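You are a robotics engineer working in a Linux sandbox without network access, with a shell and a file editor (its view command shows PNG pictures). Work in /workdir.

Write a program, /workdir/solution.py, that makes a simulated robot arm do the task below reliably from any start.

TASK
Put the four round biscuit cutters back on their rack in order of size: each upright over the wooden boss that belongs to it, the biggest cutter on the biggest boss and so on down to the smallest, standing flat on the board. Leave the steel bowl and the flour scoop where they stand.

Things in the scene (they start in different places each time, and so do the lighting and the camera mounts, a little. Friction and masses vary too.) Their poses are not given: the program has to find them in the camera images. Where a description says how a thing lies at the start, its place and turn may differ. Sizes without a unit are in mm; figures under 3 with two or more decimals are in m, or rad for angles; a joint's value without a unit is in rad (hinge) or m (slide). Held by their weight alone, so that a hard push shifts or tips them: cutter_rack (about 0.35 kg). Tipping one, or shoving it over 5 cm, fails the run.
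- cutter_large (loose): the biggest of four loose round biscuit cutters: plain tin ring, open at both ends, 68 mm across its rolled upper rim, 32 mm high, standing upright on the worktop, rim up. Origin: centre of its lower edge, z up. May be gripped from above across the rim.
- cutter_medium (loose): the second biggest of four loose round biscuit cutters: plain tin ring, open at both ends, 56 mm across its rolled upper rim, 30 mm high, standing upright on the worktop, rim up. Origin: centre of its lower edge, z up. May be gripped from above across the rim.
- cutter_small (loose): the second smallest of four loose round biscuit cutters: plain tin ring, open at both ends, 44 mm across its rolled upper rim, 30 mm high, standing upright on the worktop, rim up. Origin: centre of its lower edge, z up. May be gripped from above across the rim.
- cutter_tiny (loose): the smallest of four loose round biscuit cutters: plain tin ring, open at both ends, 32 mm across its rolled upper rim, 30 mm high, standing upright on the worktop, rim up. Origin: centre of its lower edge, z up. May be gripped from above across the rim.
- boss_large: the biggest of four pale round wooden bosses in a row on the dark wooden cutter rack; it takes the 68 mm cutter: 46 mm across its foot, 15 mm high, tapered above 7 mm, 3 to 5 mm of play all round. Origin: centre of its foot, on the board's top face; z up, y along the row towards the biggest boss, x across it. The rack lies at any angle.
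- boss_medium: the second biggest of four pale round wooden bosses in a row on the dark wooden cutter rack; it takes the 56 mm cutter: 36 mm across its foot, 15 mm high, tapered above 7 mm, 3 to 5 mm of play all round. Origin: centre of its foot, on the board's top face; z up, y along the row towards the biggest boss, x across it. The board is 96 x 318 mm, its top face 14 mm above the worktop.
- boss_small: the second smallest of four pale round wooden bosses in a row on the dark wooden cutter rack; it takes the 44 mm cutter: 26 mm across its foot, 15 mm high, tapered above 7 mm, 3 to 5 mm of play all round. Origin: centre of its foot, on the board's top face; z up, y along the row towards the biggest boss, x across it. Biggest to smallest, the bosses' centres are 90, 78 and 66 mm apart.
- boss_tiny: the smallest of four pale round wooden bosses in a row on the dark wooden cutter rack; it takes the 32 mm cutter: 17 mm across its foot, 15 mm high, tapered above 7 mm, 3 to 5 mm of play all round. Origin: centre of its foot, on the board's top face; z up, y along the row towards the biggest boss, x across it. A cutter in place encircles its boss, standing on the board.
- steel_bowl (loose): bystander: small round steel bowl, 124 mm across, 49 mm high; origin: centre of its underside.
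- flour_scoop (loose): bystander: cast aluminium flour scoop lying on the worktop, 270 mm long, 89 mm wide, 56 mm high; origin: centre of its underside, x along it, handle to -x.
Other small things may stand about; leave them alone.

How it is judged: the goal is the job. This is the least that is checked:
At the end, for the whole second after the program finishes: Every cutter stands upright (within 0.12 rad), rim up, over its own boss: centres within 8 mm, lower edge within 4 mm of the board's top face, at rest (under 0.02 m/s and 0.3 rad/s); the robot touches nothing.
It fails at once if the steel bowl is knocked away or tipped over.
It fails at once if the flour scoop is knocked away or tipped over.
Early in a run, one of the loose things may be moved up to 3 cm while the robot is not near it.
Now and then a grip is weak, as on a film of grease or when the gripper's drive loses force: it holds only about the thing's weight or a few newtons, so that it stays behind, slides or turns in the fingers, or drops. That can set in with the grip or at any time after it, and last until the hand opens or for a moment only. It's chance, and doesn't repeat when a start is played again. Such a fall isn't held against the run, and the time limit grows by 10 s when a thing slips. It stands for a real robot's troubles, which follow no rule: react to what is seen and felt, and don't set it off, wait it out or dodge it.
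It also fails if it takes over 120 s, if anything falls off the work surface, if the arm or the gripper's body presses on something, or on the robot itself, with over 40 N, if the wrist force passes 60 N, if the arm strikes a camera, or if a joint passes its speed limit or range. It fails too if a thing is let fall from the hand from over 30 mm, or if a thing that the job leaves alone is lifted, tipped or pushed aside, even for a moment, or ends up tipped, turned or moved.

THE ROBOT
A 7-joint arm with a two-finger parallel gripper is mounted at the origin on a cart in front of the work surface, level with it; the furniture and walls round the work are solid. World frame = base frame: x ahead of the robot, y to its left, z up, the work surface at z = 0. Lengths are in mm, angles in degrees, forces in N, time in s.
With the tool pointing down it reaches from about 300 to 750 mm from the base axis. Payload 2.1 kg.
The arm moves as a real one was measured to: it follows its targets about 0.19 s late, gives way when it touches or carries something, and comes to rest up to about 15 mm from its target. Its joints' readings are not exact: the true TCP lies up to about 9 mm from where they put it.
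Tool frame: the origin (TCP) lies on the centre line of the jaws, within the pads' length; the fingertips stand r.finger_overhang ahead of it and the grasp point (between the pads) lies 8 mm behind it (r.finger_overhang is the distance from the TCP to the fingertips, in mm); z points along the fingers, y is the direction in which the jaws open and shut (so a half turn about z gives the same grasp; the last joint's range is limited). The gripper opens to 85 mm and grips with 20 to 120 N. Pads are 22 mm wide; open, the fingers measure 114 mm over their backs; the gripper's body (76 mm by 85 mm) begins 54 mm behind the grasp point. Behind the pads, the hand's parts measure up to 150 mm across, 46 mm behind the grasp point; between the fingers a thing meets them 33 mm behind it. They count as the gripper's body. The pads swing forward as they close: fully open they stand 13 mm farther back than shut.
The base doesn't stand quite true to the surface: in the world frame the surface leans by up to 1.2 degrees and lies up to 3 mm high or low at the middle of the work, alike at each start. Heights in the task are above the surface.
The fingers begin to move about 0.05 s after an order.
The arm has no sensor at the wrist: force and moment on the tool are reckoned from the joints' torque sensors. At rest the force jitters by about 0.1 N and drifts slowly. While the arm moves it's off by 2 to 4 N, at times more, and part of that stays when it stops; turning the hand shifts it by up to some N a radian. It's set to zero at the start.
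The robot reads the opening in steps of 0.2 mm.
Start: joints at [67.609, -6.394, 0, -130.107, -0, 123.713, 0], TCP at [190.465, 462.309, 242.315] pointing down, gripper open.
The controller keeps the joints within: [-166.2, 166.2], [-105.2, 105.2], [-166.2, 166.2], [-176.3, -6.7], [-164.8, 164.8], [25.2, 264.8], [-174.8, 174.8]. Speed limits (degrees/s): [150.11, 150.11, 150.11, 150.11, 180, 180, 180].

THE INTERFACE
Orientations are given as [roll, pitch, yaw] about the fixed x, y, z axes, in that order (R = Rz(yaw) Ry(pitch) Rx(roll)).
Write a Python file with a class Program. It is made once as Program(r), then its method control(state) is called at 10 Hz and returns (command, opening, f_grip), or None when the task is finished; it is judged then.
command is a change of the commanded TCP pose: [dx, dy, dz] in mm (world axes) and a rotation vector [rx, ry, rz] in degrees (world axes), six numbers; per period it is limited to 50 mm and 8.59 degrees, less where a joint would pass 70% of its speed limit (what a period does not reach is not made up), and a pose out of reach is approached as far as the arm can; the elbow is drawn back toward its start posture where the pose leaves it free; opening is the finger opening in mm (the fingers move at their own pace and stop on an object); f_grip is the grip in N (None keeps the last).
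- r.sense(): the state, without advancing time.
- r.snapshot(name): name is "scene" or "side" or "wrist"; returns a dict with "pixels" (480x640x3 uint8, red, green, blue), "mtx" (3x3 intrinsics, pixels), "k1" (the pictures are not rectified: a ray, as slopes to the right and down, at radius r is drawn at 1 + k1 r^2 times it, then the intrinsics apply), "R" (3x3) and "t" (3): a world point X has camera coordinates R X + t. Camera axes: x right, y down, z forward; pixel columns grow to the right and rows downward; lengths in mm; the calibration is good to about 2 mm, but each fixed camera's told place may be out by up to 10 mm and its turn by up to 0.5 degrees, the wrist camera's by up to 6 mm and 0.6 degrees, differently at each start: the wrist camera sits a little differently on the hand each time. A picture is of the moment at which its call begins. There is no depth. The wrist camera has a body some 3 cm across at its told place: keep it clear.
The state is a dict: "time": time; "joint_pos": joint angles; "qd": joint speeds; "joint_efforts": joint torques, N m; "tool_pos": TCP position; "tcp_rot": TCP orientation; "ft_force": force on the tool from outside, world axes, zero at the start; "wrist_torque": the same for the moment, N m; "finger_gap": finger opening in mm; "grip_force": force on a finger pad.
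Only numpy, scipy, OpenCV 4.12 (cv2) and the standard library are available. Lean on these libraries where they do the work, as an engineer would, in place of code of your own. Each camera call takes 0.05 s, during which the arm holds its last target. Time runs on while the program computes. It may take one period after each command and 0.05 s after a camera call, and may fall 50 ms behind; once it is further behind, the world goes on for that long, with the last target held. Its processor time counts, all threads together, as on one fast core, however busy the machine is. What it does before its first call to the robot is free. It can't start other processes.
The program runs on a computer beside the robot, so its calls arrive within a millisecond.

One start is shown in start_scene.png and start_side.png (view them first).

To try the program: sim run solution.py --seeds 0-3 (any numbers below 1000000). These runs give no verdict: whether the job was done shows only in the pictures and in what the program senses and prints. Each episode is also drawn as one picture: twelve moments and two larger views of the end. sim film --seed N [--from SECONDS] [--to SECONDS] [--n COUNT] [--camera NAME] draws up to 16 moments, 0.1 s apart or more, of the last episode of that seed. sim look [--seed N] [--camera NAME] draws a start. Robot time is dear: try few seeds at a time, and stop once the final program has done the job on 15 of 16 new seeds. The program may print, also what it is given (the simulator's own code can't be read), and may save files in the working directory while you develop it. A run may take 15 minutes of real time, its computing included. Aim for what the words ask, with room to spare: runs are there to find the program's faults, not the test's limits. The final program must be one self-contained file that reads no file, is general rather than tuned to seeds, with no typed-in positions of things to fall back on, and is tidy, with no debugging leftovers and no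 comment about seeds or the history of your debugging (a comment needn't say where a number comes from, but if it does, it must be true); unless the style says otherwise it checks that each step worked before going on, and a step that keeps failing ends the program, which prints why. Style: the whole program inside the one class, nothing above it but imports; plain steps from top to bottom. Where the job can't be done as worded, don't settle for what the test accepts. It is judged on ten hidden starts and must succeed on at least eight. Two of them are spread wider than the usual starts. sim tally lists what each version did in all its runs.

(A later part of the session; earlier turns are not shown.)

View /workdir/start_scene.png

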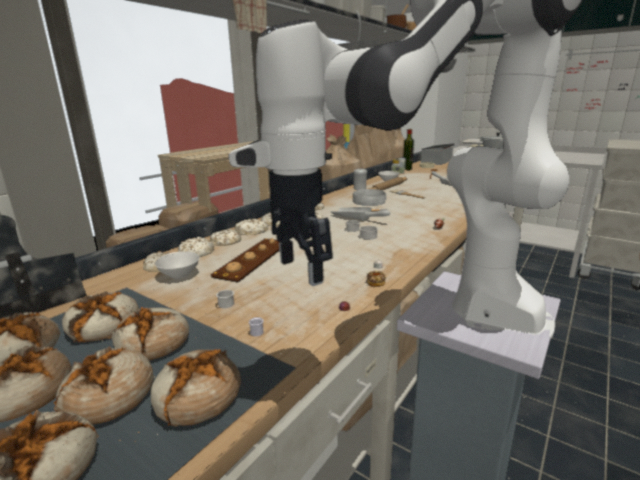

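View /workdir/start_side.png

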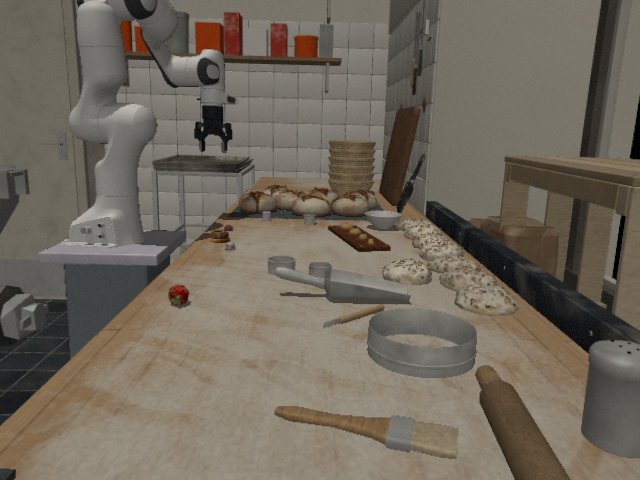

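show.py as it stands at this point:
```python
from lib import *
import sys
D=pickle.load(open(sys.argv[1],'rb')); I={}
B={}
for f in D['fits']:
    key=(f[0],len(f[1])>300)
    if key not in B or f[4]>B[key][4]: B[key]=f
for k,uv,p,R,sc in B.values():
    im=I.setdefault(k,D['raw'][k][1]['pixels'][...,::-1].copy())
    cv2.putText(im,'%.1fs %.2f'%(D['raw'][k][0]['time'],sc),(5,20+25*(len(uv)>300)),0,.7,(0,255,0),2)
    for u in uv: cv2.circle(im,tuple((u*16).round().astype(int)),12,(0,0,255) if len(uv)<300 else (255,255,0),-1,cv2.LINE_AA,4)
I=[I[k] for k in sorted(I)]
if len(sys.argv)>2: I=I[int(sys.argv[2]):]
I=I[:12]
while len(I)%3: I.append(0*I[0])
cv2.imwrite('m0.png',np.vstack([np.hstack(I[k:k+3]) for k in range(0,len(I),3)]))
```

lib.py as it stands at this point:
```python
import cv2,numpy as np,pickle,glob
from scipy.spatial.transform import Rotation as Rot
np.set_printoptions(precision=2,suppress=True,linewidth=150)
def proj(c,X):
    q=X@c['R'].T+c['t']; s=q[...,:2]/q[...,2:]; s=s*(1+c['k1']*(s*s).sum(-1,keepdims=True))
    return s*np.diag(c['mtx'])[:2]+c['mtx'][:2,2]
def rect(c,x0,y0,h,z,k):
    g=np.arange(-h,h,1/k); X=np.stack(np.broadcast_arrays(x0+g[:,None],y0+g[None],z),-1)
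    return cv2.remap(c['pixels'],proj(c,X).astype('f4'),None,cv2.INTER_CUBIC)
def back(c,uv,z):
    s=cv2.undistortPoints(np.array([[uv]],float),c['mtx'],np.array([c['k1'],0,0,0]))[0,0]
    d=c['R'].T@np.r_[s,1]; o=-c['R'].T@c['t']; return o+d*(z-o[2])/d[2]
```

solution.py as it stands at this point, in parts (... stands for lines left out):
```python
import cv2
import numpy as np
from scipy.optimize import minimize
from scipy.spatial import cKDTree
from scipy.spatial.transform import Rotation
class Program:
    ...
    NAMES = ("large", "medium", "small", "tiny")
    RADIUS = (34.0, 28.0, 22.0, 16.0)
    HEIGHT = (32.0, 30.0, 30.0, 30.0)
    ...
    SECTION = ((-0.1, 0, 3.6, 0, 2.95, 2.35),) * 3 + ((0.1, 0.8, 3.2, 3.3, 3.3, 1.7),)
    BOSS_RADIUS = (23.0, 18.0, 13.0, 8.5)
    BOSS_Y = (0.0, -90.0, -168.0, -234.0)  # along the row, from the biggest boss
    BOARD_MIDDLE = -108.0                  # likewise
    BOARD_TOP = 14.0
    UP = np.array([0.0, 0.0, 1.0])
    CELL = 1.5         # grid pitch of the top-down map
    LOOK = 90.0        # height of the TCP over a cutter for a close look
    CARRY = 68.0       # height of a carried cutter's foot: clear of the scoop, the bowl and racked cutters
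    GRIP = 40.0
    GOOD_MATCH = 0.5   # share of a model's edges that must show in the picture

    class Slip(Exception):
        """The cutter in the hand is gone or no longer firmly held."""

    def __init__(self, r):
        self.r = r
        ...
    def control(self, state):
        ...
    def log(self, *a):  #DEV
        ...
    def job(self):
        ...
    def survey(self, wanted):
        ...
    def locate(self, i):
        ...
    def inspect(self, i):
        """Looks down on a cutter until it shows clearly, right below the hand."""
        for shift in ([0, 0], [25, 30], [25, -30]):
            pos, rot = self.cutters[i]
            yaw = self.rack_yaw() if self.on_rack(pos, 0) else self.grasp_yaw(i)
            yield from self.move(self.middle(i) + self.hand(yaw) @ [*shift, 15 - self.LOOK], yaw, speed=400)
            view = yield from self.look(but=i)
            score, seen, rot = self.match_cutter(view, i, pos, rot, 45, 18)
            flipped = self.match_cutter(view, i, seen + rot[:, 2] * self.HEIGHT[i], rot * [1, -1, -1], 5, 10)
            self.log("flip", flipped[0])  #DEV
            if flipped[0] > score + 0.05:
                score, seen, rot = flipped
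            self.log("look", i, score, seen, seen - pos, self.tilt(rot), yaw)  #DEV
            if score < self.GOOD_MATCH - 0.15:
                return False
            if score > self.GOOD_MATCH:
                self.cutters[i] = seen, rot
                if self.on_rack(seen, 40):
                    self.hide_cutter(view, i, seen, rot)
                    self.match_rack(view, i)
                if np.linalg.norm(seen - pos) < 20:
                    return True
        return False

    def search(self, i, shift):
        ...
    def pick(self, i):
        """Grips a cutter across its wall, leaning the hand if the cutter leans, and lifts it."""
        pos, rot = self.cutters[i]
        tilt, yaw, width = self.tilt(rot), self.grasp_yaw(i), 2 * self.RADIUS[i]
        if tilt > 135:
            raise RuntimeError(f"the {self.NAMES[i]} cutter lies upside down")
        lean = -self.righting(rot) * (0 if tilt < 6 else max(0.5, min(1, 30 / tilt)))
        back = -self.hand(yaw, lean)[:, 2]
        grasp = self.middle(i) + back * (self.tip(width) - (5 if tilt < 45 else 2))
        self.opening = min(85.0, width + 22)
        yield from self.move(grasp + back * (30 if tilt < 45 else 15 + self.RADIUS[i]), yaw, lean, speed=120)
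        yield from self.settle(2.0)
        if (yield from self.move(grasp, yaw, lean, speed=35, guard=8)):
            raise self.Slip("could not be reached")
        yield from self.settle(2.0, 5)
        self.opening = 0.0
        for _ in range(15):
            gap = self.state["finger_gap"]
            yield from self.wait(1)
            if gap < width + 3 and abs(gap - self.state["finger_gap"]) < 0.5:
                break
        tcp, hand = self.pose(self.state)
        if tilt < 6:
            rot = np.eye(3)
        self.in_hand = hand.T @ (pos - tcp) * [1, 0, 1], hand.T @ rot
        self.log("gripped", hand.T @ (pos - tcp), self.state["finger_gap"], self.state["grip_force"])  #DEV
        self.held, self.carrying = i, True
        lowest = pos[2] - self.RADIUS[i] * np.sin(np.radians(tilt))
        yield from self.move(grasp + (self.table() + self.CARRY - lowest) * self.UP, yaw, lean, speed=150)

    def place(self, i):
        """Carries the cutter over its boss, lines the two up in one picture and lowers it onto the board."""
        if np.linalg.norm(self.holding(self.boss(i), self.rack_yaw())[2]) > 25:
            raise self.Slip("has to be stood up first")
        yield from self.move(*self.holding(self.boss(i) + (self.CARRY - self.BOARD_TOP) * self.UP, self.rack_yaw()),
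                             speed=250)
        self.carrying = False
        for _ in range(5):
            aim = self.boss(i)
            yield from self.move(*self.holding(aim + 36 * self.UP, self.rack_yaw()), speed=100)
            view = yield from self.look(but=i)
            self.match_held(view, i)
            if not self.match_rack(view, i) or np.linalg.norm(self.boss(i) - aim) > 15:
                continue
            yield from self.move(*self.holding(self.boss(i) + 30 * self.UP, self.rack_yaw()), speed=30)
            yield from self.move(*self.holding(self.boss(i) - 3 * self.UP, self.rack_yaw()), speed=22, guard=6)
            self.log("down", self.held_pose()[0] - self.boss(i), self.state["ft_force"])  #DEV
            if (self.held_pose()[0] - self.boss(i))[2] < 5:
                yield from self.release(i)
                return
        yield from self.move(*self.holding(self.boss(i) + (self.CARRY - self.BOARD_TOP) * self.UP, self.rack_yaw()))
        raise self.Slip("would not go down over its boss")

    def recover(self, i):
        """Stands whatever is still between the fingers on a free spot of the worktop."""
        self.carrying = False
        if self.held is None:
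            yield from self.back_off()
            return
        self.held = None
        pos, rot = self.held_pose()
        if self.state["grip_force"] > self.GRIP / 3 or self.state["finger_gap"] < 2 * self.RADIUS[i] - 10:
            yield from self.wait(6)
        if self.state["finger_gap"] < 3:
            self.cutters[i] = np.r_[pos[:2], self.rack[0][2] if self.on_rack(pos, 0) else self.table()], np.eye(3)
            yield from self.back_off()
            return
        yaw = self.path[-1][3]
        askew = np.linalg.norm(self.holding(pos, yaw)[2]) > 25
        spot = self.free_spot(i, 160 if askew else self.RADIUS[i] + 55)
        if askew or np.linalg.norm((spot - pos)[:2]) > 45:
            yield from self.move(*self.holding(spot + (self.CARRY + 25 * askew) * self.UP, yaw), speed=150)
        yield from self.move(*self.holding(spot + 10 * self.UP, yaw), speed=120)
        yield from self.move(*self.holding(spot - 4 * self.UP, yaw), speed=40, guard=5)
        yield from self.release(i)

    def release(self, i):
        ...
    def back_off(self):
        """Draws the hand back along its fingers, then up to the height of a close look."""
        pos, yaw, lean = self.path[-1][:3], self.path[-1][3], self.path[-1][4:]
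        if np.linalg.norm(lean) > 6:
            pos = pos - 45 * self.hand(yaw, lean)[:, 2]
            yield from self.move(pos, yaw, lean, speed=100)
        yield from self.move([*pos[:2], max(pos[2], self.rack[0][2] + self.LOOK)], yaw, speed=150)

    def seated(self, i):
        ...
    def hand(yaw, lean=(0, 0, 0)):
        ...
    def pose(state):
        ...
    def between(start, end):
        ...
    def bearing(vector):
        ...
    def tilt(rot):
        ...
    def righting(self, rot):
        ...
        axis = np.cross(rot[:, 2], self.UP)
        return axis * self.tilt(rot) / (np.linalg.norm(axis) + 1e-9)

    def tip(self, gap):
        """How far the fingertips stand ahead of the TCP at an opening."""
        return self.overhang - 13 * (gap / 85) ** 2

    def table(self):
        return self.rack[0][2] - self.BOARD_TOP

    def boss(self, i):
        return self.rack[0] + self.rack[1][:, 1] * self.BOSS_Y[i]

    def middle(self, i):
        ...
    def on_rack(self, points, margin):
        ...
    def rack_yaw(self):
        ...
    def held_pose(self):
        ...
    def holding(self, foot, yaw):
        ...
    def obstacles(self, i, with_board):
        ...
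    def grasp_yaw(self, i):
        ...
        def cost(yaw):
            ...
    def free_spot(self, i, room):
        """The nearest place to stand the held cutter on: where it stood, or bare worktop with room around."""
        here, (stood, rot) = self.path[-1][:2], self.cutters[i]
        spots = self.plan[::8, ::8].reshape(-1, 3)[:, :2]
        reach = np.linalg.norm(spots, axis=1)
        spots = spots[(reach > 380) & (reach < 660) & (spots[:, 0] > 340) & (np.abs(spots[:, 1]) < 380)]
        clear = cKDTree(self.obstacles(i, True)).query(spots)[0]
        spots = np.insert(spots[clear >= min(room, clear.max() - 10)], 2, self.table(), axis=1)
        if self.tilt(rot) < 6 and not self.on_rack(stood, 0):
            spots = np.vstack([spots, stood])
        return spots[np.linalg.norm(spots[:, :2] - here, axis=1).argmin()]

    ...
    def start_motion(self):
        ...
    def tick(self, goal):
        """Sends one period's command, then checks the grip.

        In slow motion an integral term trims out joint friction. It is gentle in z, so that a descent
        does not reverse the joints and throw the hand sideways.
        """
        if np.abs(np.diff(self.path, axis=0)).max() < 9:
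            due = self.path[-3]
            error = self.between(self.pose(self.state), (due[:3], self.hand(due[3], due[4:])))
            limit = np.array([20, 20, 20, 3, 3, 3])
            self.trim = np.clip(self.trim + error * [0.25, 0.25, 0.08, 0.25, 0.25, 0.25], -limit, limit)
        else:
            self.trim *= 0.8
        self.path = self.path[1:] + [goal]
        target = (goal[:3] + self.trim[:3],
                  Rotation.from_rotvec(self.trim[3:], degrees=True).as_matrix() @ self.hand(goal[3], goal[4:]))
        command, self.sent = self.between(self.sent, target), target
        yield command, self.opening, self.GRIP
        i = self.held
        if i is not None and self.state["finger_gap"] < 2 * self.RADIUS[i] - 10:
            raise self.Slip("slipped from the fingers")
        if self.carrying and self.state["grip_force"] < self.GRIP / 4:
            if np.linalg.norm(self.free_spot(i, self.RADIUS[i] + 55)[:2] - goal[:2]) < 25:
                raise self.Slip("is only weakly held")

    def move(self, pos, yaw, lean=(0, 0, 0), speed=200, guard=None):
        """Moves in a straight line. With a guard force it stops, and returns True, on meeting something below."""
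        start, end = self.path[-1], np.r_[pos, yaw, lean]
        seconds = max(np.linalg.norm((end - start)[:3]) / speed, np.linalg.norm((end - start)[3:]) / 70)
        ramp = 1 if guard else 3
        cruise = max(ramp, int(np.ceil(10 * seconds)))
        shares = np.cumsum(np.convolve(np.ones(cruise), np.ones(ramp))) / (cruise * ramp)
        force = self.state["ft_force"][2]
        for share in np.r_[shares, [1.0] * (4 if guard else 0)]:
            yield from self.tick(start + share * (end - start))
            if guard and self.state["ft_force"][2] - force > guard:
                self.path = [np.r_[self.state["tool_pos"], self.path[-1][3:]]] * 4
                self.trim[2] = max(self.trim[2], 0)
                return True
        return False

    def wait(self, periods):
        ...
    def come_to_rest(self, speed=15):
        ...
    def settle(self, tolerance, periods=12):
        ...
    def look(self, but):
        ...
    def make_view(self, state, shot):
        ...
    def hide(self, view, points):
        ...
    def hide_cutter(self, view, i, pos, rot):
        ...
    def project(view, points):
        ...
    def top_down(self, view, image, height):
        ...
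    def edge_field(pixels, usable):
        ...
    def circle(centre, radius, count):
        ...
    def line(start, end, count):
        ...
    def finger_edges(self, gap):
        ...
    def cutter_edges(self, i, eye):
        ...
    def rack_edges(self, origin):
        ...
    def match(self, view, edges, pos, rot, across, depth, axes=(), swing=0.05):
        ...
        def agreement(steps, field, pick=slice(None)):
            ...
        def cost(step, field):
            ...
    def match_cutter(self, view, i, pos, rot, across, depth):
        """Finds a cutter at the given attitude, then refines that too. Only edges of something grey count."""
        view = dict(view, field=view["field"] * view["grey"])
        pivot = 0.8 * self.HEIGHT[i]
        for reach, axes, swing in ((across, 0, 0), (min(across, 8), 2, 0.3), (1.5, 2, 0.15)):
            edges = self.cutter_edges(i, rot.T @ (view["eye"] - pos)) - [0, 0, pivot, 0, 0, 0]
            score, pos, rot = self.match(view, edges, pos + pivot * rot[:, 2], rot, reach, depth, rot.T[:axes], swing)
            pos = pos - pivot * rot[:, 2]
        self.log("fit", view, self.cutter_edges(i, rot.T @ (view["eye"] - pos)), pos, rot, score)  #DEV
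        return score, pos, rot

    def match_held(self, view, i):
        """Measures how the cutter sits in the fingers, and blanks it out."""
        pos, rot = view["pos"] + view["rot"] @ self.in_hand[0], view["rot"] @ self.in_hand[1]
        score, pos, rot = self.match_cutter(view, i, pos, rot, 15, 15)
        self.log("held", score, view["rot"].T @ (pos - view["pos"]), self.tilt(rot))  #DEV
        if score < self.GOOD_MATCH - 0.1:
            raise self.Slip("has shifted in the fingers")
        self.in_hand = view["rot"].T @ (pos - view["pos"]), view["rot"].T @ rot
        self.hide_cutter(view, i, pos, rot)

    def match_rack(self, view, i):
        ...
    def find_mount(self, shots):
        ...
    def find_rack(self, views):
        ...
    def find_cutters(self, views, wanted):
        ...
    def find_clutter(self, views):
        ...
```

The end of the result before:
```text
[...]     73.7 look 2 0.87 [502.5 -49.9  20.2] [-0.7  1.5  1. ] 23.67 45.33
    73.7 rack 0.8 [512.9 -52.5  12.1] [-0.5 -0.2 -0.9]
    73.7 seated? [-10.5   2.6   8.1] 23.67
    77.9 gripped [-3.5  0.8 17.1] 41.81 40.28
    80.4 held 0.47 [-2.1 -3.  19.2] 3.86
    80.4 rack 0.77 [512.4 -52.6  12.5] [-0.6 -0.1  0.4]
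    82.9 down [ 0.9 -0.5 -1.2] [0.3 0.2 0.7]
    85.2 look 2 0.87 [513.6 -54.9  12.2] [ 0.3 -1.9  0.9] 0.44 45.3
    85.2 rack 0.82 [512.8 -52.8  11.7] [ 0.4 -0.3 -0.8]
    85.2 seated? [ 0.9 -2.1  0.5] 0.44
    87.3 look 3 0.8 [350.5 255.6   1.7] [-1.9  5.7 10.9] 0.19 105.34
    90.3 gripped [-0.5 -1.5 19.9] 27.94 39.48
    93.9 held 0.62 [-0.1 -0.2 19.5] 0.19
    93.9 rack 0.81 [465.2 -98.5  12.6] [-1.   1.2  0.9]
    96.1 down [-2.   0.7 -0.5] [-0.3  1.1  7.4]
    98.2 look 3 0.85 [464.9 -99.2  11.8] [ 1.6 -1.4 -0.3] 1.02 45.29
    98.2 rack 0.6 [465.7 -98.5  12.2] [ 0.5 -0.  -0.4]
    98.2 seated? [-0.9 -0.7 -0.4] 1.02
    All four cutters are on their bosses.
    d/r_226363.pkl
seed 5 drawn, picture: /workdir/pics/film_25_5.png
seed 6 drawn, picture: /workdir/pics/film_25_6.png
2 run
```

```bash
cd /workdir; python3 show.py d/r_226363.pkl 7
```

View /workdir/m0.png

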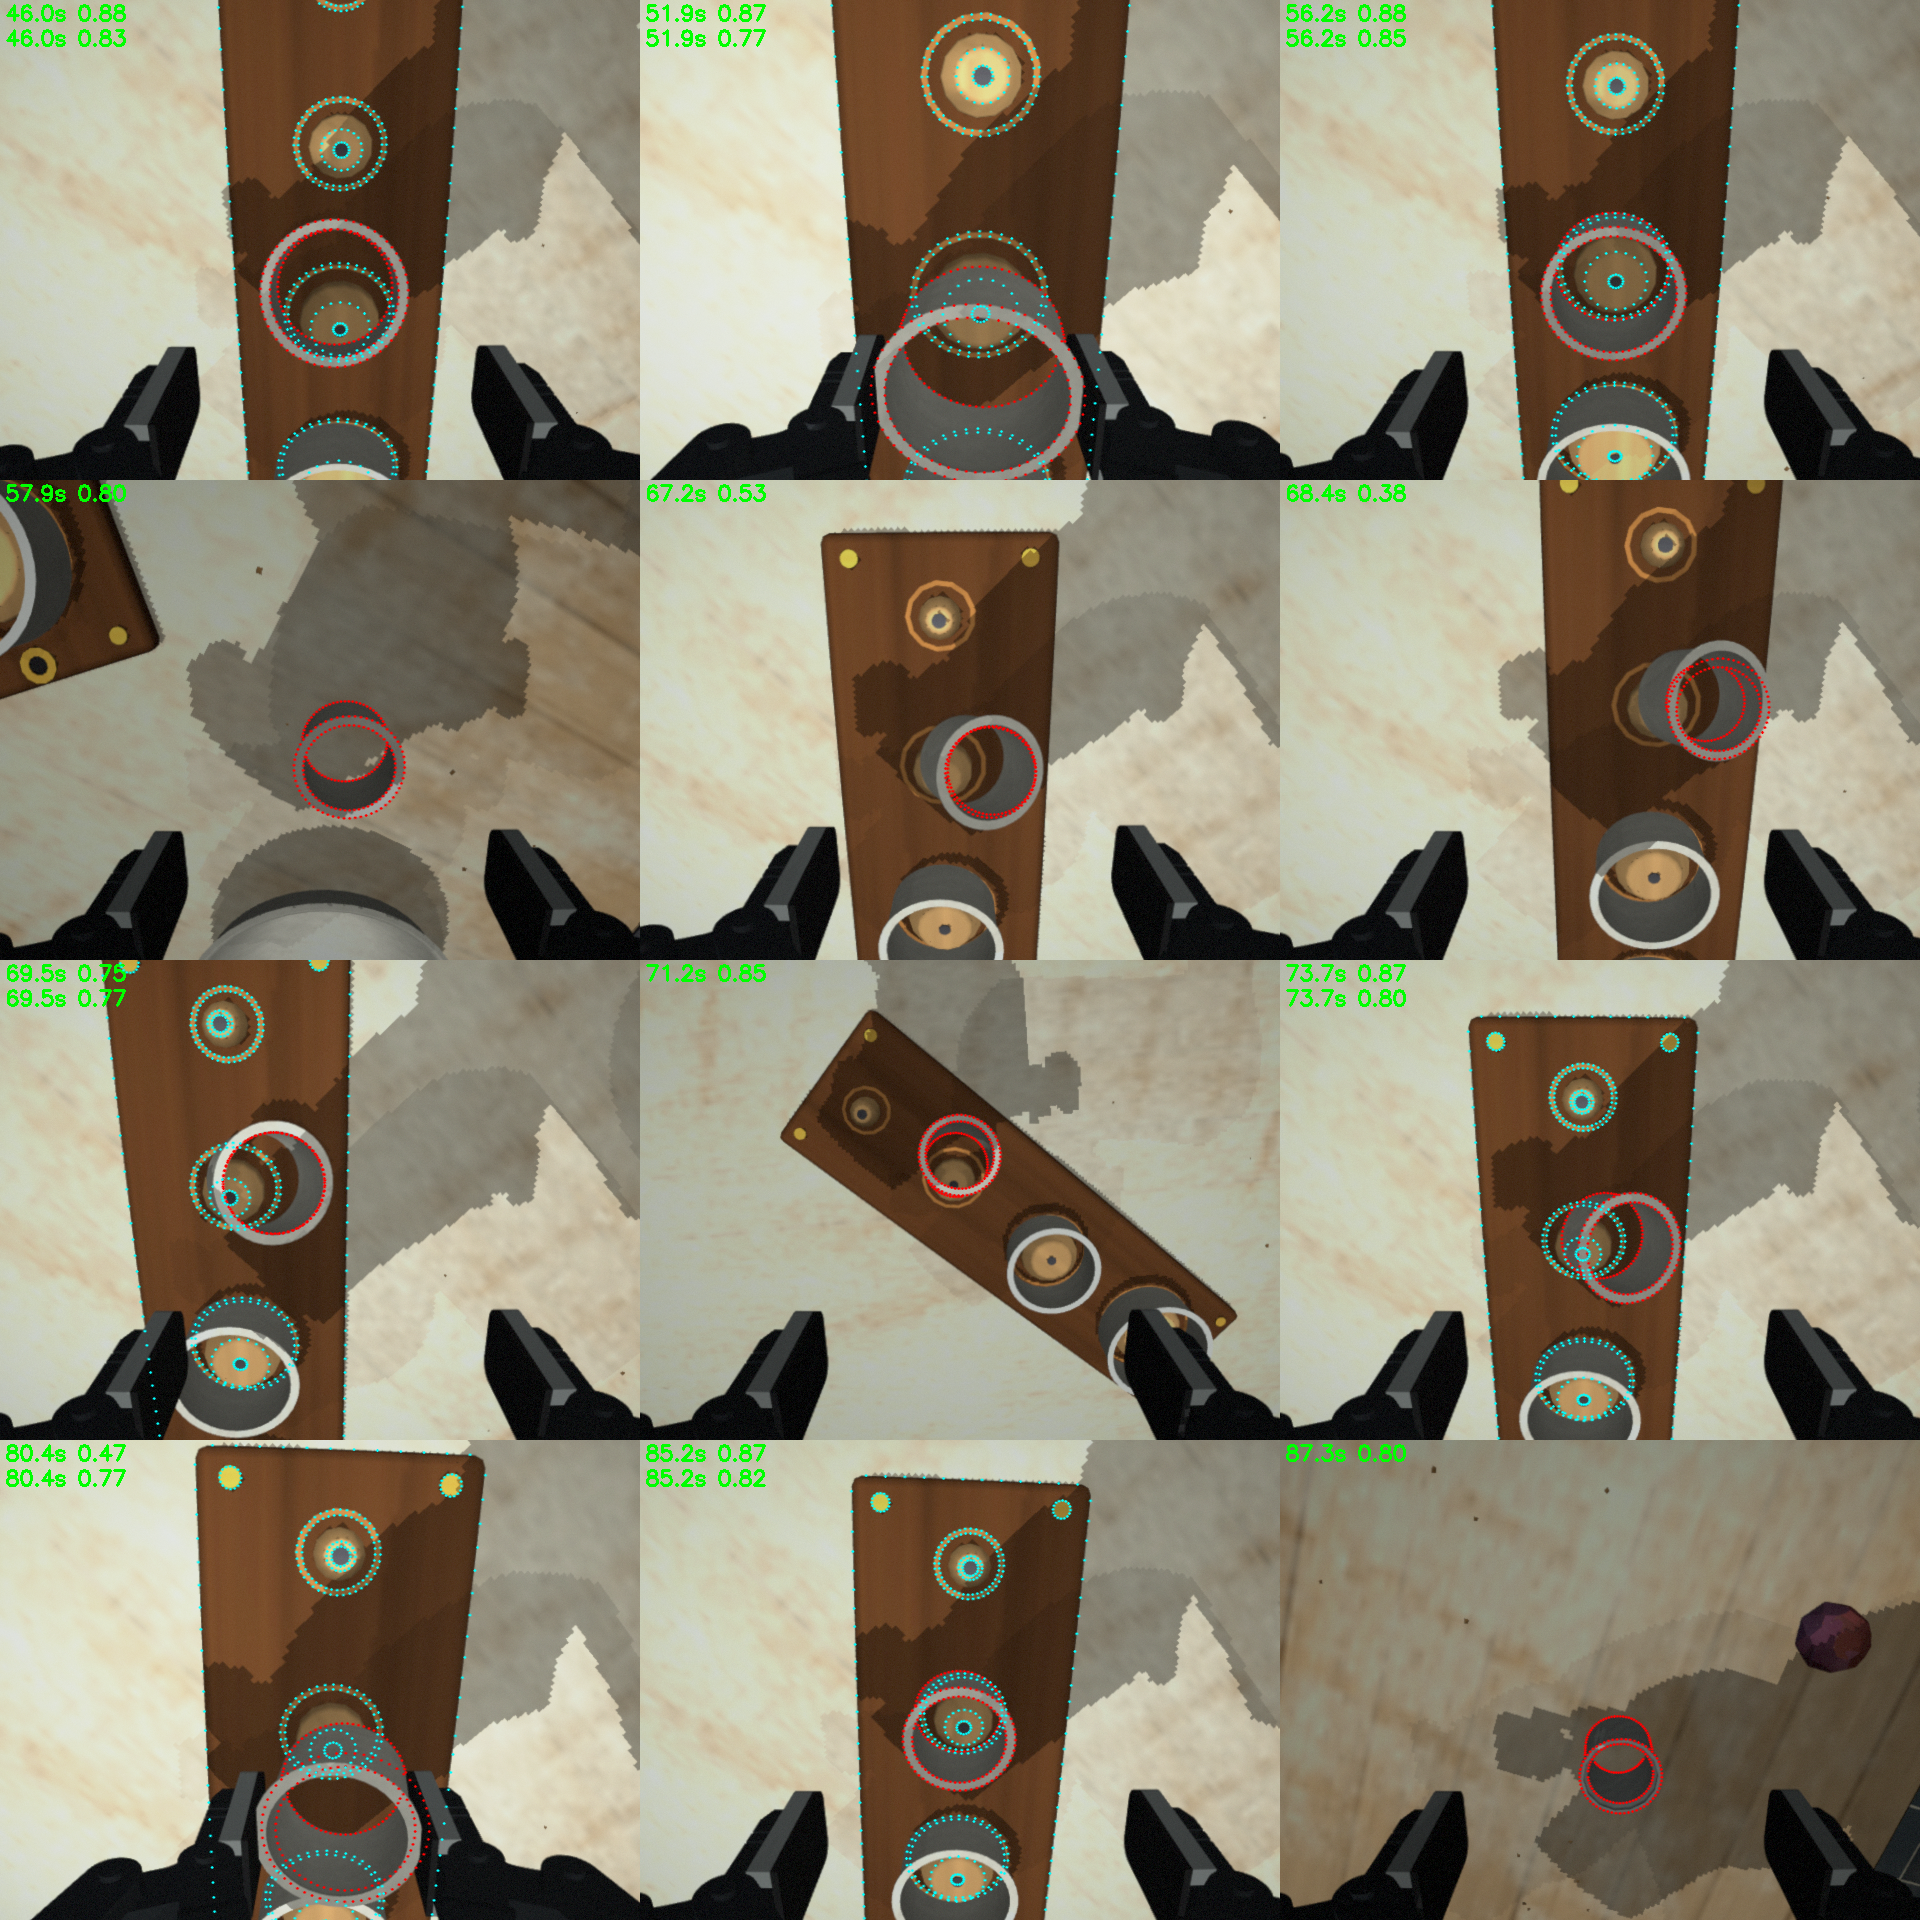

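```bash
cd /workdir; python3 - <<'E'
s=open('solution.py').read()
a=s.index("            score, seen, rot = self.match_cutter(view, i, pos, rot, 45, 18)"); b=s.index('            self.log("look"')
s=s[:a]+"            score, seen, rot = self.measure_cutter(view, i, pos, rot, 45)\n"+s[b:]
s=s.replace("score, pos, rot = self.match_cutter(view, i, pos, rot, 15, 15)","score, pos, rot = self.measure_cutter(view, i, pos, rot, 15)")
s=s.replace('''        return score, pos, rot

    def match_held''','''        # Seen end-on from below, both circles can settle on any one round edge, which proves nothing.
        sight = (view["eye"] - pos) / np.linalg.norm(view["eye"] - pos)
        return score * (sight @ rot[:, 2] > -0.96), pos, rot

    def measure_cutter(self, view, i, pos, rot, across):
        """Matches a cutter near its expected pose; unless the fit is excellent, tries it tipped and flipped too."""
        half = self.HEIGHT[i] / 2
        fits = [self.match_cutter(view, i, pos, rot, across, 18)]
        if fits[0][0] < 0.75:
            for tip in ([18, 0, 0], [-18, 0, 0], [0, 18, 0], [0, -18, 0]):
                tipped = rot @ Rotation.from_rotvec(tip, degrees=True).as_matrix()
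                fits.append(self.match_cutter(view, i, pos + half * (rot - tipped)[:, 2], tipped, across, 18))
            score, pos, rot = max(fits, key=lambda fit: fit[0])
            flipped = self.match_cutter(view, i, pos + 2 * half * rot[:, 2], rot * [1, -1, -1], 5, 10)
            if flipped[0] > score + 0.05:
                return flipped
        return max(fits, key=lambda fit: fit[0])

    def match_held''')
open('solution.py','w').write(s)
E
cat > t12.py <<'E'
from lib import *
from solution import Program
import time
class r: finger_overhang=11
P=Program(r); D=pickle.load(open('d/r_226363.pkl','rb')); P.mount=D['mount']
for st,c in D['raw']:
    t=round(st['time'],1); v=P.make_view(st,c); t0=time.time()
    if 67<t<70: s,p,R=P.measure_cutter(v,2,np.array([502,-48.5,11]),np.eye(3),45)
    elif 80<t<81: s,p,R=P.measure_cutter(v,2,v['pos']+v['rot']@[-3.5,0,17],np.eye(3),15)
    elif 21<t<22: s,p,R=P.measure_cutter(v,0,np.array([680,26,-2.]),np.eye(3),45)
    else: continue
    print(t,s,p,P.tilt(R),time.time()-t0)
E
python3 t12.py
cat > inj2.py <<'E'

W=Program
class Program(W):
    done=()
    def place(s,i):
        if i in s.done or i<2: return (yield from W.place(s,i))
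        s.done+=(i,); s.carrying=False
        s.cutters[i]=s.cutters[i][0],s.hand(0); spot=s.free_spot(i,130); yaw=s.bearing(spot)+(20 if i==2 else -50); lean=-s.hand(yaw)[:,1]*-65
        if (s.hand(yaw,lean)[:,0])[2]>0: lean=-lean
        yield from s.move(spot+110*s.UP,yaw); yield from s.move(spot+110*s.UP,yaw,lean)
        yield from s.move(spot+(s.RADIUS[i]+16)*s.UP,yaw,lean,speed=80); yield from s.settle(2)
        s.held=None; s.opening=85.; yield from s.wait(6); s.log('DROPPED',s.held_pose()[0]); yield from s.back_off()
        s.cutters[i]=spot,np.eye(3)
    def job(s):
        s.start_motion(); yield from s.survey(range(4))
        for i in (2,3):
            yield from s.locate(i)
            for _ in range(4):
                try:
                    yield from s.pick(i); yield from s.place(i)
                except s.Slip as w:
                    print(w); yield from s.recover(i)
                yield from s.locate(i)
                if s.seated(i): break
E
cat solution.py wrap.py inj2.py > dev2.py; sim run dev2.py --seeds 7 | grep -v -e flip -e found
```

```text
21.5 0.774589381267115 [683.15  15.55   4.76] 14.35834119928441 0.4525623321533203
67.2 0.8721772074047985 [502.46 -49.57  19.91] 23.710742421293784 0.3147265911102295
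68.4 0.47023815113109546 [501.28 -50.65  23.49] 18.612174171807183 0.32378458976745605
69.5 0.8707116733897816 [503.08 -49.61  20.5 ] 23.882412578093277 0.33867955207824707
80.4 0.8525659470331102 [511.56 -49.56  47.66] 6.487888493615572 0.049546003341674805
seed 7: ran (51.58 s, 4.72 s of it while the program computed)
  peaks (forces smoothed over 0.04 s; joint_speed as a share of its limit): {'wrist_N': 6.52, 'joint_speed': 0.53}
  printed:
    7.2 mount 0.81 [ 3.   2.2 -0.8]
    7.2 rack0 0.63 [588.6 111.6  15.6]
    11.0 look 2 0.68 [ 483.5 -398.7   -3.9] [-1.1  5.7  3.3] 0.7 -14.84
    14.1 gripped [ 0.5  0.4 18.3] 41.61 40.42
    19.5 DROPPED [ 424.1 -337.6   32.5]
    22.3 look 2 0.0 [ 460.  -344.     1.6] [0. 0. 0.] 0.0 -6.79
    23.9 search 2 0.0 [ 460.  -344.     8.6] 0.0 [(np.float64(0.0), 0), (np.float64(0.0), 25), (np.float64(0.0), 25), (np.float64(0.0), 25), (np.float64(0.0), 25), (np.float64(0.0), 25)]
    25.2 search 2 0.0 [ 460.  -344.     8.6] 0.0 [(np.float64(0.0), 0), (np.float64(0.0), 25), (np.float64(0.0), 25), (np.float64(0.0), 25), (np.float64(0.0), 25), (np.float64(0.0), 25)]
    26.1 search 2 0.0 [ 460.  -344.     8.6] 0.0 [(np.float64(0.0), 0), (np.float64(0.0), 25), (np.float64(0.0), 25), (np.float64(0.0), 25), (np.float64(0.0), 25), (np.float64(0.0), 25)]
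    Stopped: cannot find the small cutter
    d/r_228516.pkl
seed 7 drawn, picture: /workdir/pics/film_26_7.png
1 run
```

```bash
cd /workdir; python3 - <<'E'
from lib import *
D=pickle.load(open('d/r_228516.pkl','rb'))
for s,p,t,o,h in D['tr'][::4]:
    if 14.5<s['time']<27: print('%.1f'%s['time'],p.round(0),(s['tool_pos']-p[:3]).round(0),s['tcp_rot'].round(0),s['joint_pos'].round(0),s['ft_force'].round(0))
E
```

View /workdir/pics/film_26_7.png

```text
14.6 [ 484. -399.   82.   -9.    0.    0.    0.] [  6.  -5. -51.] [179.  -1.  -9.] [ -36.   33.   -3. -109.    3.  143.  -32.] [-1. -2. -3.]
15.0 [ 472. -371.  100.  -13.    0.    0.    0.] [ 20. -31. -16.] [180.  -1. -10.] [ -37.   28.   -3. -109.    3.  138.  -31.] [-1. -3. -0.]
15.4 [ 460. -344.  112.  -17.    1.    2.   -0.] [ 16. -22. -17.] [-179.   -0.  -15.] [ -36.   22.   -2. -116.    2.  138.  -25.] [-1. -3. -1.]
15.8 [ 460. -344.  112.  -17.    8.   25.   -0.] [-6.  7. -2.] [-179.    7.  -16.] [ -34.   20.   -2. -116.   -1.  128.  -19.] [-1. -2. -1.]
16.2 [ 460. -344.  112.  -17.   15.   50.   -0.] [-20.  17.   1.] [-178.   33.  -16.] [-31.  36.  -2. -89.  -6.  93. -15.] [ 1. -2. -0.]
16.6 [ 460. -344.  109.  -17.   19.   62.   -0.] [-65.  20. -56.] [-177.   59.  -17.] [-29.  62.  -6. -61.  -7.  66. -16.] [-1. -2. -4.]
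17.0 [ 460. -344.   80.  -17.   19.   62.   -0.] [ -6. -14.  34.] [176.  52. -19.] [-26.  71. -12. -35.  -7.  56. -20.] [ 2. -3.  1.]
17.4 [ 460. -344.   48.  -17.   19.   62.   -0.] [-9.  5. 38.] [-179.   54.  -15.] [-26.  76. -14. -30.  -3.  53. -22.] [ 1. -3. -2.]
17.8 [ 460. -344.   40.  -17.   19.   62.   -0.] [-20.   6.  13.] [-176.   56.  -13.] [-27.  79. -14. -29.  -2.  54. -22.] [-0. -1. -2.]
18.2 [ 460. -344.   40.  -17.   19.   62.   -0.] [-21.   2.  11.] [-176.   55.  -14.] [-27.  80. -14. -29.  -2.  54. -22.] [-1. -2. -1.]
18.6 [ 460. -344.   40.  -17.   19.   62.   -0.] [-22.   2.   7.] [-176.   55.  -14.] [-27.  80. -14. -29.  -2.  55. -22.] [-1. -3. -1.]
19.0 [ 460. -344.   40.  -17.   19.   62.   -0.] [-22.   2.   5.] [-176.   55.  -14.] [-27.  80. -14. -29.  -2.  55. -22.] [-0. -3. -1.]
19.4 [ 460. -344.   40.  -17.   19.   62.   -0.] [-22.   2.   4.] [-176.   55.  -14.] [-27.  80. -14. -29.  -2.  55. -22.] [-0. -3. -1.]
19.8 [ 483. -351.   51.  -17.   19.   62.   -0.] [-44.   9.  -8.] [-176.   55.  -14.] [-27.  80. -14. -29.  -2.  55. -22.] [-0. -2. -3.]
20.2 [ 499. -356.   60.  -17.   18.   60.   -0.] [-51.  14. -11.] [-177.   54.  -13.] [-27.  80. -14. -27.  -1.  55. -22.] [ 0. -2. -1.]
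20.6 [ 499. -356.   77.  -17.   11.   37.   -0.] [-30.   6. -11.] [-177.   48.  -14.] [-29.  84. -15. -16.   1.  53. -21.] [-1. -1. -2.]
21.0 [ 499. -356.   96.  -17.    4.   12.   -0.] [ 41. -45. -15.] [-177.   26.  -15.] [-33.  84. -14.  -8.   7.  66. -20.] [-1. -2. -1.]
21.4 [ 495. -354.  104.  -16.    0.    0.    0.] [125. -86.   5.] [-176.    6.  -16.] [-35.  82. -14.  -7.  15.  81. -20.] [ 0. -2.  1.]
21.8 [ 460. -344.   92.   -7.    0.    0.    0.] [ 173. -119.   25.] [-177.    1.  -13.] [-36.  82. -16.  -7.  18.  86. -24.] [-0. -2.  1.]
22.2 [ 460. -344.   92.   -7.    0.    0.    0.] [ 171. -126.   16.] [-177.    0.   -7.] [-36.  82. -16.  -8.  18.  88. -31.] [-1. -2. -1.]
22.6 [ 470. -351.  156.  -25.    0.    0.    0.] [ 165. -123.  -46.] [-178.   -0.   -9.] [-36.  82. -17.  -8.  19.  89. -30.] [-0. -0. -1.]
23.0 [ 476. -356.  199.  -37.    0.    0.    0.] [ 171. -135.  -20.] [-178.   -4.  -27.] [-36.  71. -12. -19.  14.  93. -13.] [-1. -3. -0.]
23.4 [ 476. -356.  199.  -37.    0.    0.    0.] [ 171. -129.    4.] [-177.   -3.  -33.] [-36.  65.  -7. -26.  10.  94.  -6.] [-2. -3. -0.]
23.8 [ 476. -356.  199.  -37.    0.    0.    0.] [ 170. -122.   -2.] [-178.   -2.  -35.] [-35.  64.  -7. -29.   9.  94.  -4.] [-0. -2. -0.]
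24.3 [ 478. -413.  199.  -37.    0.    0.    0.] [165. -70.   2.] [-179.   -2.  -35.] [-35.  62.  -6. -31.   6.  95.  -3.] [ 0. -0.  1.]
24.7 [ 478. -420.  199.  -37.    0.    0.    0.] [ 140. -101.   -3.] [-177.   -3.  -35.] [-41.  63.  -1. -31.   4.  96.  -6.] [-1. -3.  1.]
25.1 [ 478. -420.  199.  -37.    0.    0.    0.] [ 143. -100.   -6.] [-177.   -3.  -34.] [-41.  63.  -1. -31.   4.  97.  -7.] [-2. -3.  1.]
25.5 [ 523. -360.  199.  -37.    0.    0.    0.] [ 104. -152.   -6.] [-177.   -3.  -35.] [-40.  63.  -1. -32.   3.  97.  -6.] [-3. -4.  1.]
25.9 [ 538. -340.  199.  -37.    0.    0.    0.] [ 144. -106.   -2.] [-177.   -4.  -33.] [-34.  64.   1. -30.   3.  97.  -1.] [-1. -1. -0.]
26.4 [ 526. -266.  218.  -33.    0.    0.    0.] [ 161. -176.  -27.] [-177.   -5.  -33.] [-34.  62.   1. -34.   3. 100.  -1.] [-2. -3.  0.]
26.8 [ 502. -119.  256.  -25.    0.    0.    0.] [ 228. -249.   42.] [-175.  -14.  -28.] [-30.  43.   3. -55.   3. 111.  -1.] [-1. -3.  1.]
```

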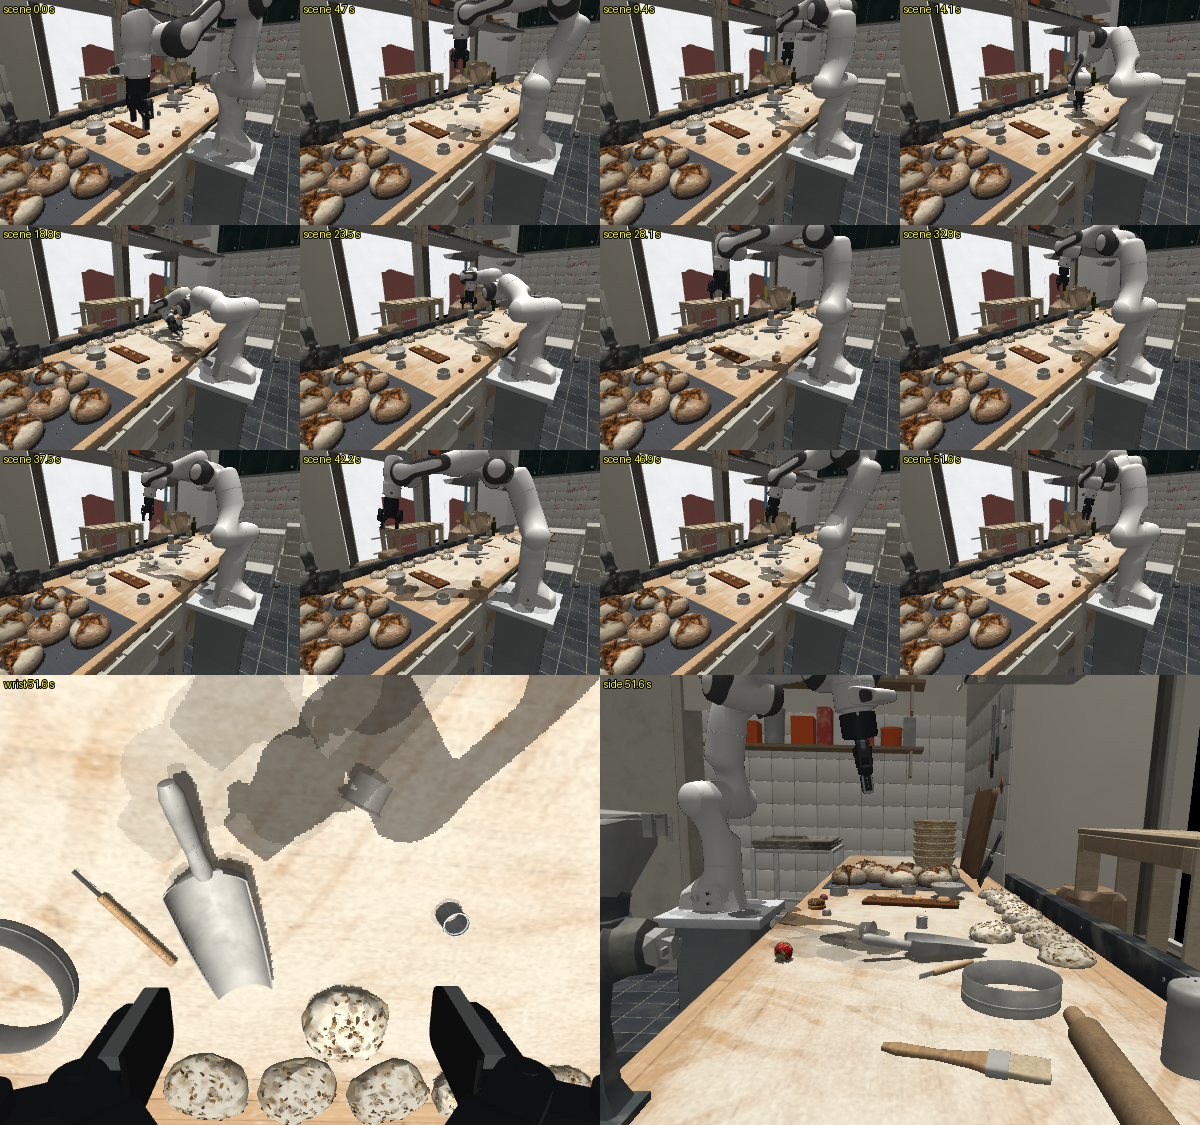

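```bash
cd /workdir; python3 - <<'E'
s=open('solution.py').read()
a=s.index("        if np.abs(np.diff(self.path, axis=0)).max() < 9:"); b=s.index("        yield command, self.opening")
s=s[:a]+'''        due = self.path[-3]
        error = self.between(self.pose(self.state), (due[:3], self.hand(due[3], due[4:])))
        limit = np.array([20, 20, 20, 3, 3, 3])
        if np.abs(np.diff(self.path, axis=0)).max() < 9:
            trim = self.trim + error * [0.25, 0.25, 0.08, 0.25, 0.25, 0.25]
            self.trim = np.clip(trim, -limit, limit)
            catch_up = trim - self.trim
        else:
            self.trim *= 0.8
            catch_up = 0.25 * (error - np.clip(error, -3 * limit, 3 * limit))
        self.path = self.path[1:] + [goal]
        target = (goal[:3] + self.trim[:3],
                  Rotation.from_rotvec(self.trim[3:], degrees=True).as_matrix() @ self.hand(goal[3], goal[4:]))
        command, self.sent = self.between(self.sent, target) + catch_up, target
'''+s[b:]
s=s.replace('''does not reverse the joints and throw the hand sideways.
''','''does not reverse the joints and throw the hand sideways. An error too big for friction means that
        the controller cut a command short, and is made up for good.
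''')
s=s.replace("np.linalg.norm((end - start)[3:]) / 70)","abs(end - start)[3] / 70,\n                      np.linalg.norm((end - start)[4:]) / 40)")
s=s.replace('''        if tilt > 135:
            raise RuntimeError(f"the {self.NAMES[i]} cutter lies upside down")
        lean = -self.righting(rot) * (0 if tilt < 6 else max(0.5, min(1, 30 / tilt)))
''','''        lean = -self.righting(rot) * (0 if tilt < 6 else max(0.5, min(1, 30 / tilt)))
        while np.linalg.norm(lean) > 3 and self.wrist_radius(pos, yaw, lean) > self.REACH:
            lean *= 0.9
        if tilt - np.linalg.norm(lean) > 55:
            raise RuntimeError(f"the {self.NAMES[i]} cutter has fallen so that the hand cannot stand it up")
''')
s=s.replace('''        if np.linalg.norm(self.holding(self.boss(i), self.rack_yaw())[2]) > 25:
''','''        pos, yaw, lean = self.holding(self.boss(i), self.rack_yaw())
        if np.linalg.norm(lean) > (25 if self.wrist_radius(pos, yaw, lean) < self.REACH else 8):
''')
s=s.replace('''        askew = np.linalg.norm(self.holding(pos, yaw)[2]) > 25
        spot = self.free_spot(i, 160 if askew else self.RADIUS[i] + 55)
        if askew or np.linalg.norm((spot - pos)[:2]) > 45:
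            yield from self.move(*self.holding(spot + (self.CARRY + 25 * askew) * self.UP, yaw), speed=150)
''','''        askew = np.linalg.norm(self.holding(pos, yaw)[2]) > 8
        spot = self.free_spot(i, 150 if askew else self.RADIUS[i] + 55)
        if askew:
            yaw = min(self.bearing(spot) + np.arange(-60, 61, 10),
                      key=lambda y: abs(self.wrist_radius(*self.holding(spot, y)) - 480))
            yield from self.move(spot + 130 * self.UP, yaw, speed=150)
        if askew or np.linalg.norm((spot - pos)[:2]) > 45:
            yield from self.move(*self.holding(spot + (self.CARRY + 30 * askew) * self.UP, yaw), speed=150)
''')
s=s.replace('''        if self.tilt(rot) < 6 and not self.on_rack(stood, 0):''','''        if room < 100 and self.tilt(rot) < 6 and not self.on_rack(stood, 0):''')
s=s.replace('''    def table(self):''','''    def wrist_radius(self, pos, yaw, lean):
        """Distance of the wrist, 270 mm behind the TCP, from the base axis."""
        return np.hypot(*(pos - 270 * self.hand(yaw, lean)[:, 2])[:2])

    def table(self):''')
s=s.replace("    GRIP = 40.0\n","    REACH = 750.0      # greatest wrist radius asked of a leaning hand\n    GRIP = 40.0\n")
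s=s.replace('''        if np.linalg.norm(lean) > 6:
            pos = pos - 45 * self.hand(yaw, lean)[:, 2]
            yield from self.move(pos, yaw, lean, speed=100)
''','''        if np.linalg.norm(lean) > 6:
            pos = pos - 40 * self.hand(yaw, lean)[:, 2]
            yield from self.move(pos, yaw, lean, speed=100)
''')
open('solution.py','w').write(s)
s=open('inj2.py').read()
s=s.replace("yaw=s.bearing(spot)+(20 if i==2 else -50); lean=-s.hand(yaw)[:,1]*-65","yaw=s.bearing(spot)+(20 if i==2 else -80); lean=-s.hand(yaw)[:,1]*-62").replace("[2]>0: lean=-lean","[2]<0: lean=-lean").replace("s.RADIUS[i]+16","s.RADIUS[i]+22")
s=s.replace("[2]<0: lean=-lean","[2]<0: lean=-lean\n        if i==3: lean=-lean")
open('inj2.py','w').write(s)
E
cat solution.py wrap.py inj2.py > dev2.py; sim run dev2.py --seeds 7 | grep -v -e flip -e found
```

```text
seed 7: ran (87.33 s, 6.12 s of it while the program computed)
  peaks (forces smoothed over 0.04 s; joint_speed as a share of its limit): {'wrist_N': 9.58, 'joint_speed': 0.71}
  printed:
    7.2 mount 0.81 [ 3.   2.2 -0.8]
    7.2 rack0 0.63 [588.6 111.6  15.6]
    10.7 look 2 0.69 [ 483.5 -398.7   -3.9] [-1.1  5.7  3.3] 0.69 -14.84
    13.8 gripped [ 0.5  0.4 18.3] 41.61 40.42
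    19.0 DROPPED [ 477.  -350.5   38.8]
    22.7 look 2 0.21 [ 450.5 -342.6  -11.7] [ -9.5   1.4 -13.3] 16.4 -6.79
    24.6 search 2 0.27 [ 434.5 -327.3   19.2] 98.79 [(np.float64(0.27), 99), (np.float64(0.24), 94), (np.float64(0.22), 92), (np.float64(0.22), 61), (np.float64(0.21), 77), (np.float64(0.2), 103)]
    26.8 search 2 0.35 [ 434.9 -343.4    5.9] 83.51 [(np.float64(0.35), 84), (np.float64(0.32), 86), (np.float64(0.3), 92), (np.float64(0.29), 91), (np.float64(0.26), 88), (np.float64(0.26), 86)]
    28.6 search 2 0.62 [ 460.8 -357.2    4.4] 89.1 [(np.float64(0.62), 89), (np.float64(0.33), 92), (np.float64(0.32), 89), (np.float64(0.32), 99), (np.float64(0.28), 83), (np.float64(0.27), 88)]
    30.9 look 2 0.56 [ 459.5 -349.1   16.8] [-1.4  8.  12.4] 85.4 -18.34
    30.9 seated? [ -69.9 -470.1    1.2] 85.4
    35.7 gripped [10.6  0.3 13.8] 41.61 40.49
    has to be stood up first
    45.3 look 2 0.67 [ 493.4 -103.1   -2.1] [-0.1  3.6 -5.6] 0.05 -7.19
    45.3 seated? [ -36.  -224.1  -17.7] 0.05
    49.6 gripped [-1.7  0.  19.1] 41.61 40.44
    52.3 held 0.83 [-1.5  0.1 18.7] 0.75
    52.3 rack 0.72 [522.  124.9  13.1] [-7.3  3.9 -2.5]
    55.0 down [-1.2 -0.8  0.3] [-1.7 -2.4  0.8]
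    57.3 look 2 0.84 [522.6 123.5  13.3] [ 1.8 -0.6 -0.1] 0.09 -8.5
    57.3 rack 0.71 [522.9 124.5  13.5] [ 0.9 -0.4  0.4]
    57.3 seated? [-0.3 -1.  -0.2] 0.09
    59.5 look 3 0.71 [ 596.  -229.6   -5.4] [-6.4  4.   1.1] 0.94 -6.2
    63.5 gripped [-3.2 -0.7 21.1] 28.36 39.49
    69.6 DROPPED [ 584.3 -205.6   33.9]
    74.2 look 3 0.66 [ 584.5 -207.1   -5.6] [ 4.5 16.9 -5.1] 0.55 -6.12
    74.2 seated? [ 126.8 -341.5  -19.1] 0.55
    78.1 gripped [ 0.8  0.3 19.8] 28.15 39.36
    81.3 held 0.63 [ 0.6  0.3 18.9] 1.28
    81.3 rack 0.65 [457.  136.5  13.9] [-0.7  2.1  0.4]
    84.0 down [ 1.5 -0.1 -0.3] [-2.  -3.2  3.4]
    85.9 look 3 0.79 [459.5 135.7  13.8] [ 0.9 -0.7  0.2] 0.42 -8.57
    85.9 rack 0.56 [457.8 135.8  13.7] [ 0.8 -0.7 -0.2]
    85.9 seated? [ 1.7 -0.1  0.1] 0.42
    d/r_231858.pkl
seed 7 drawn, picture: /workdir/pics/film_27_7.png
1 run
```

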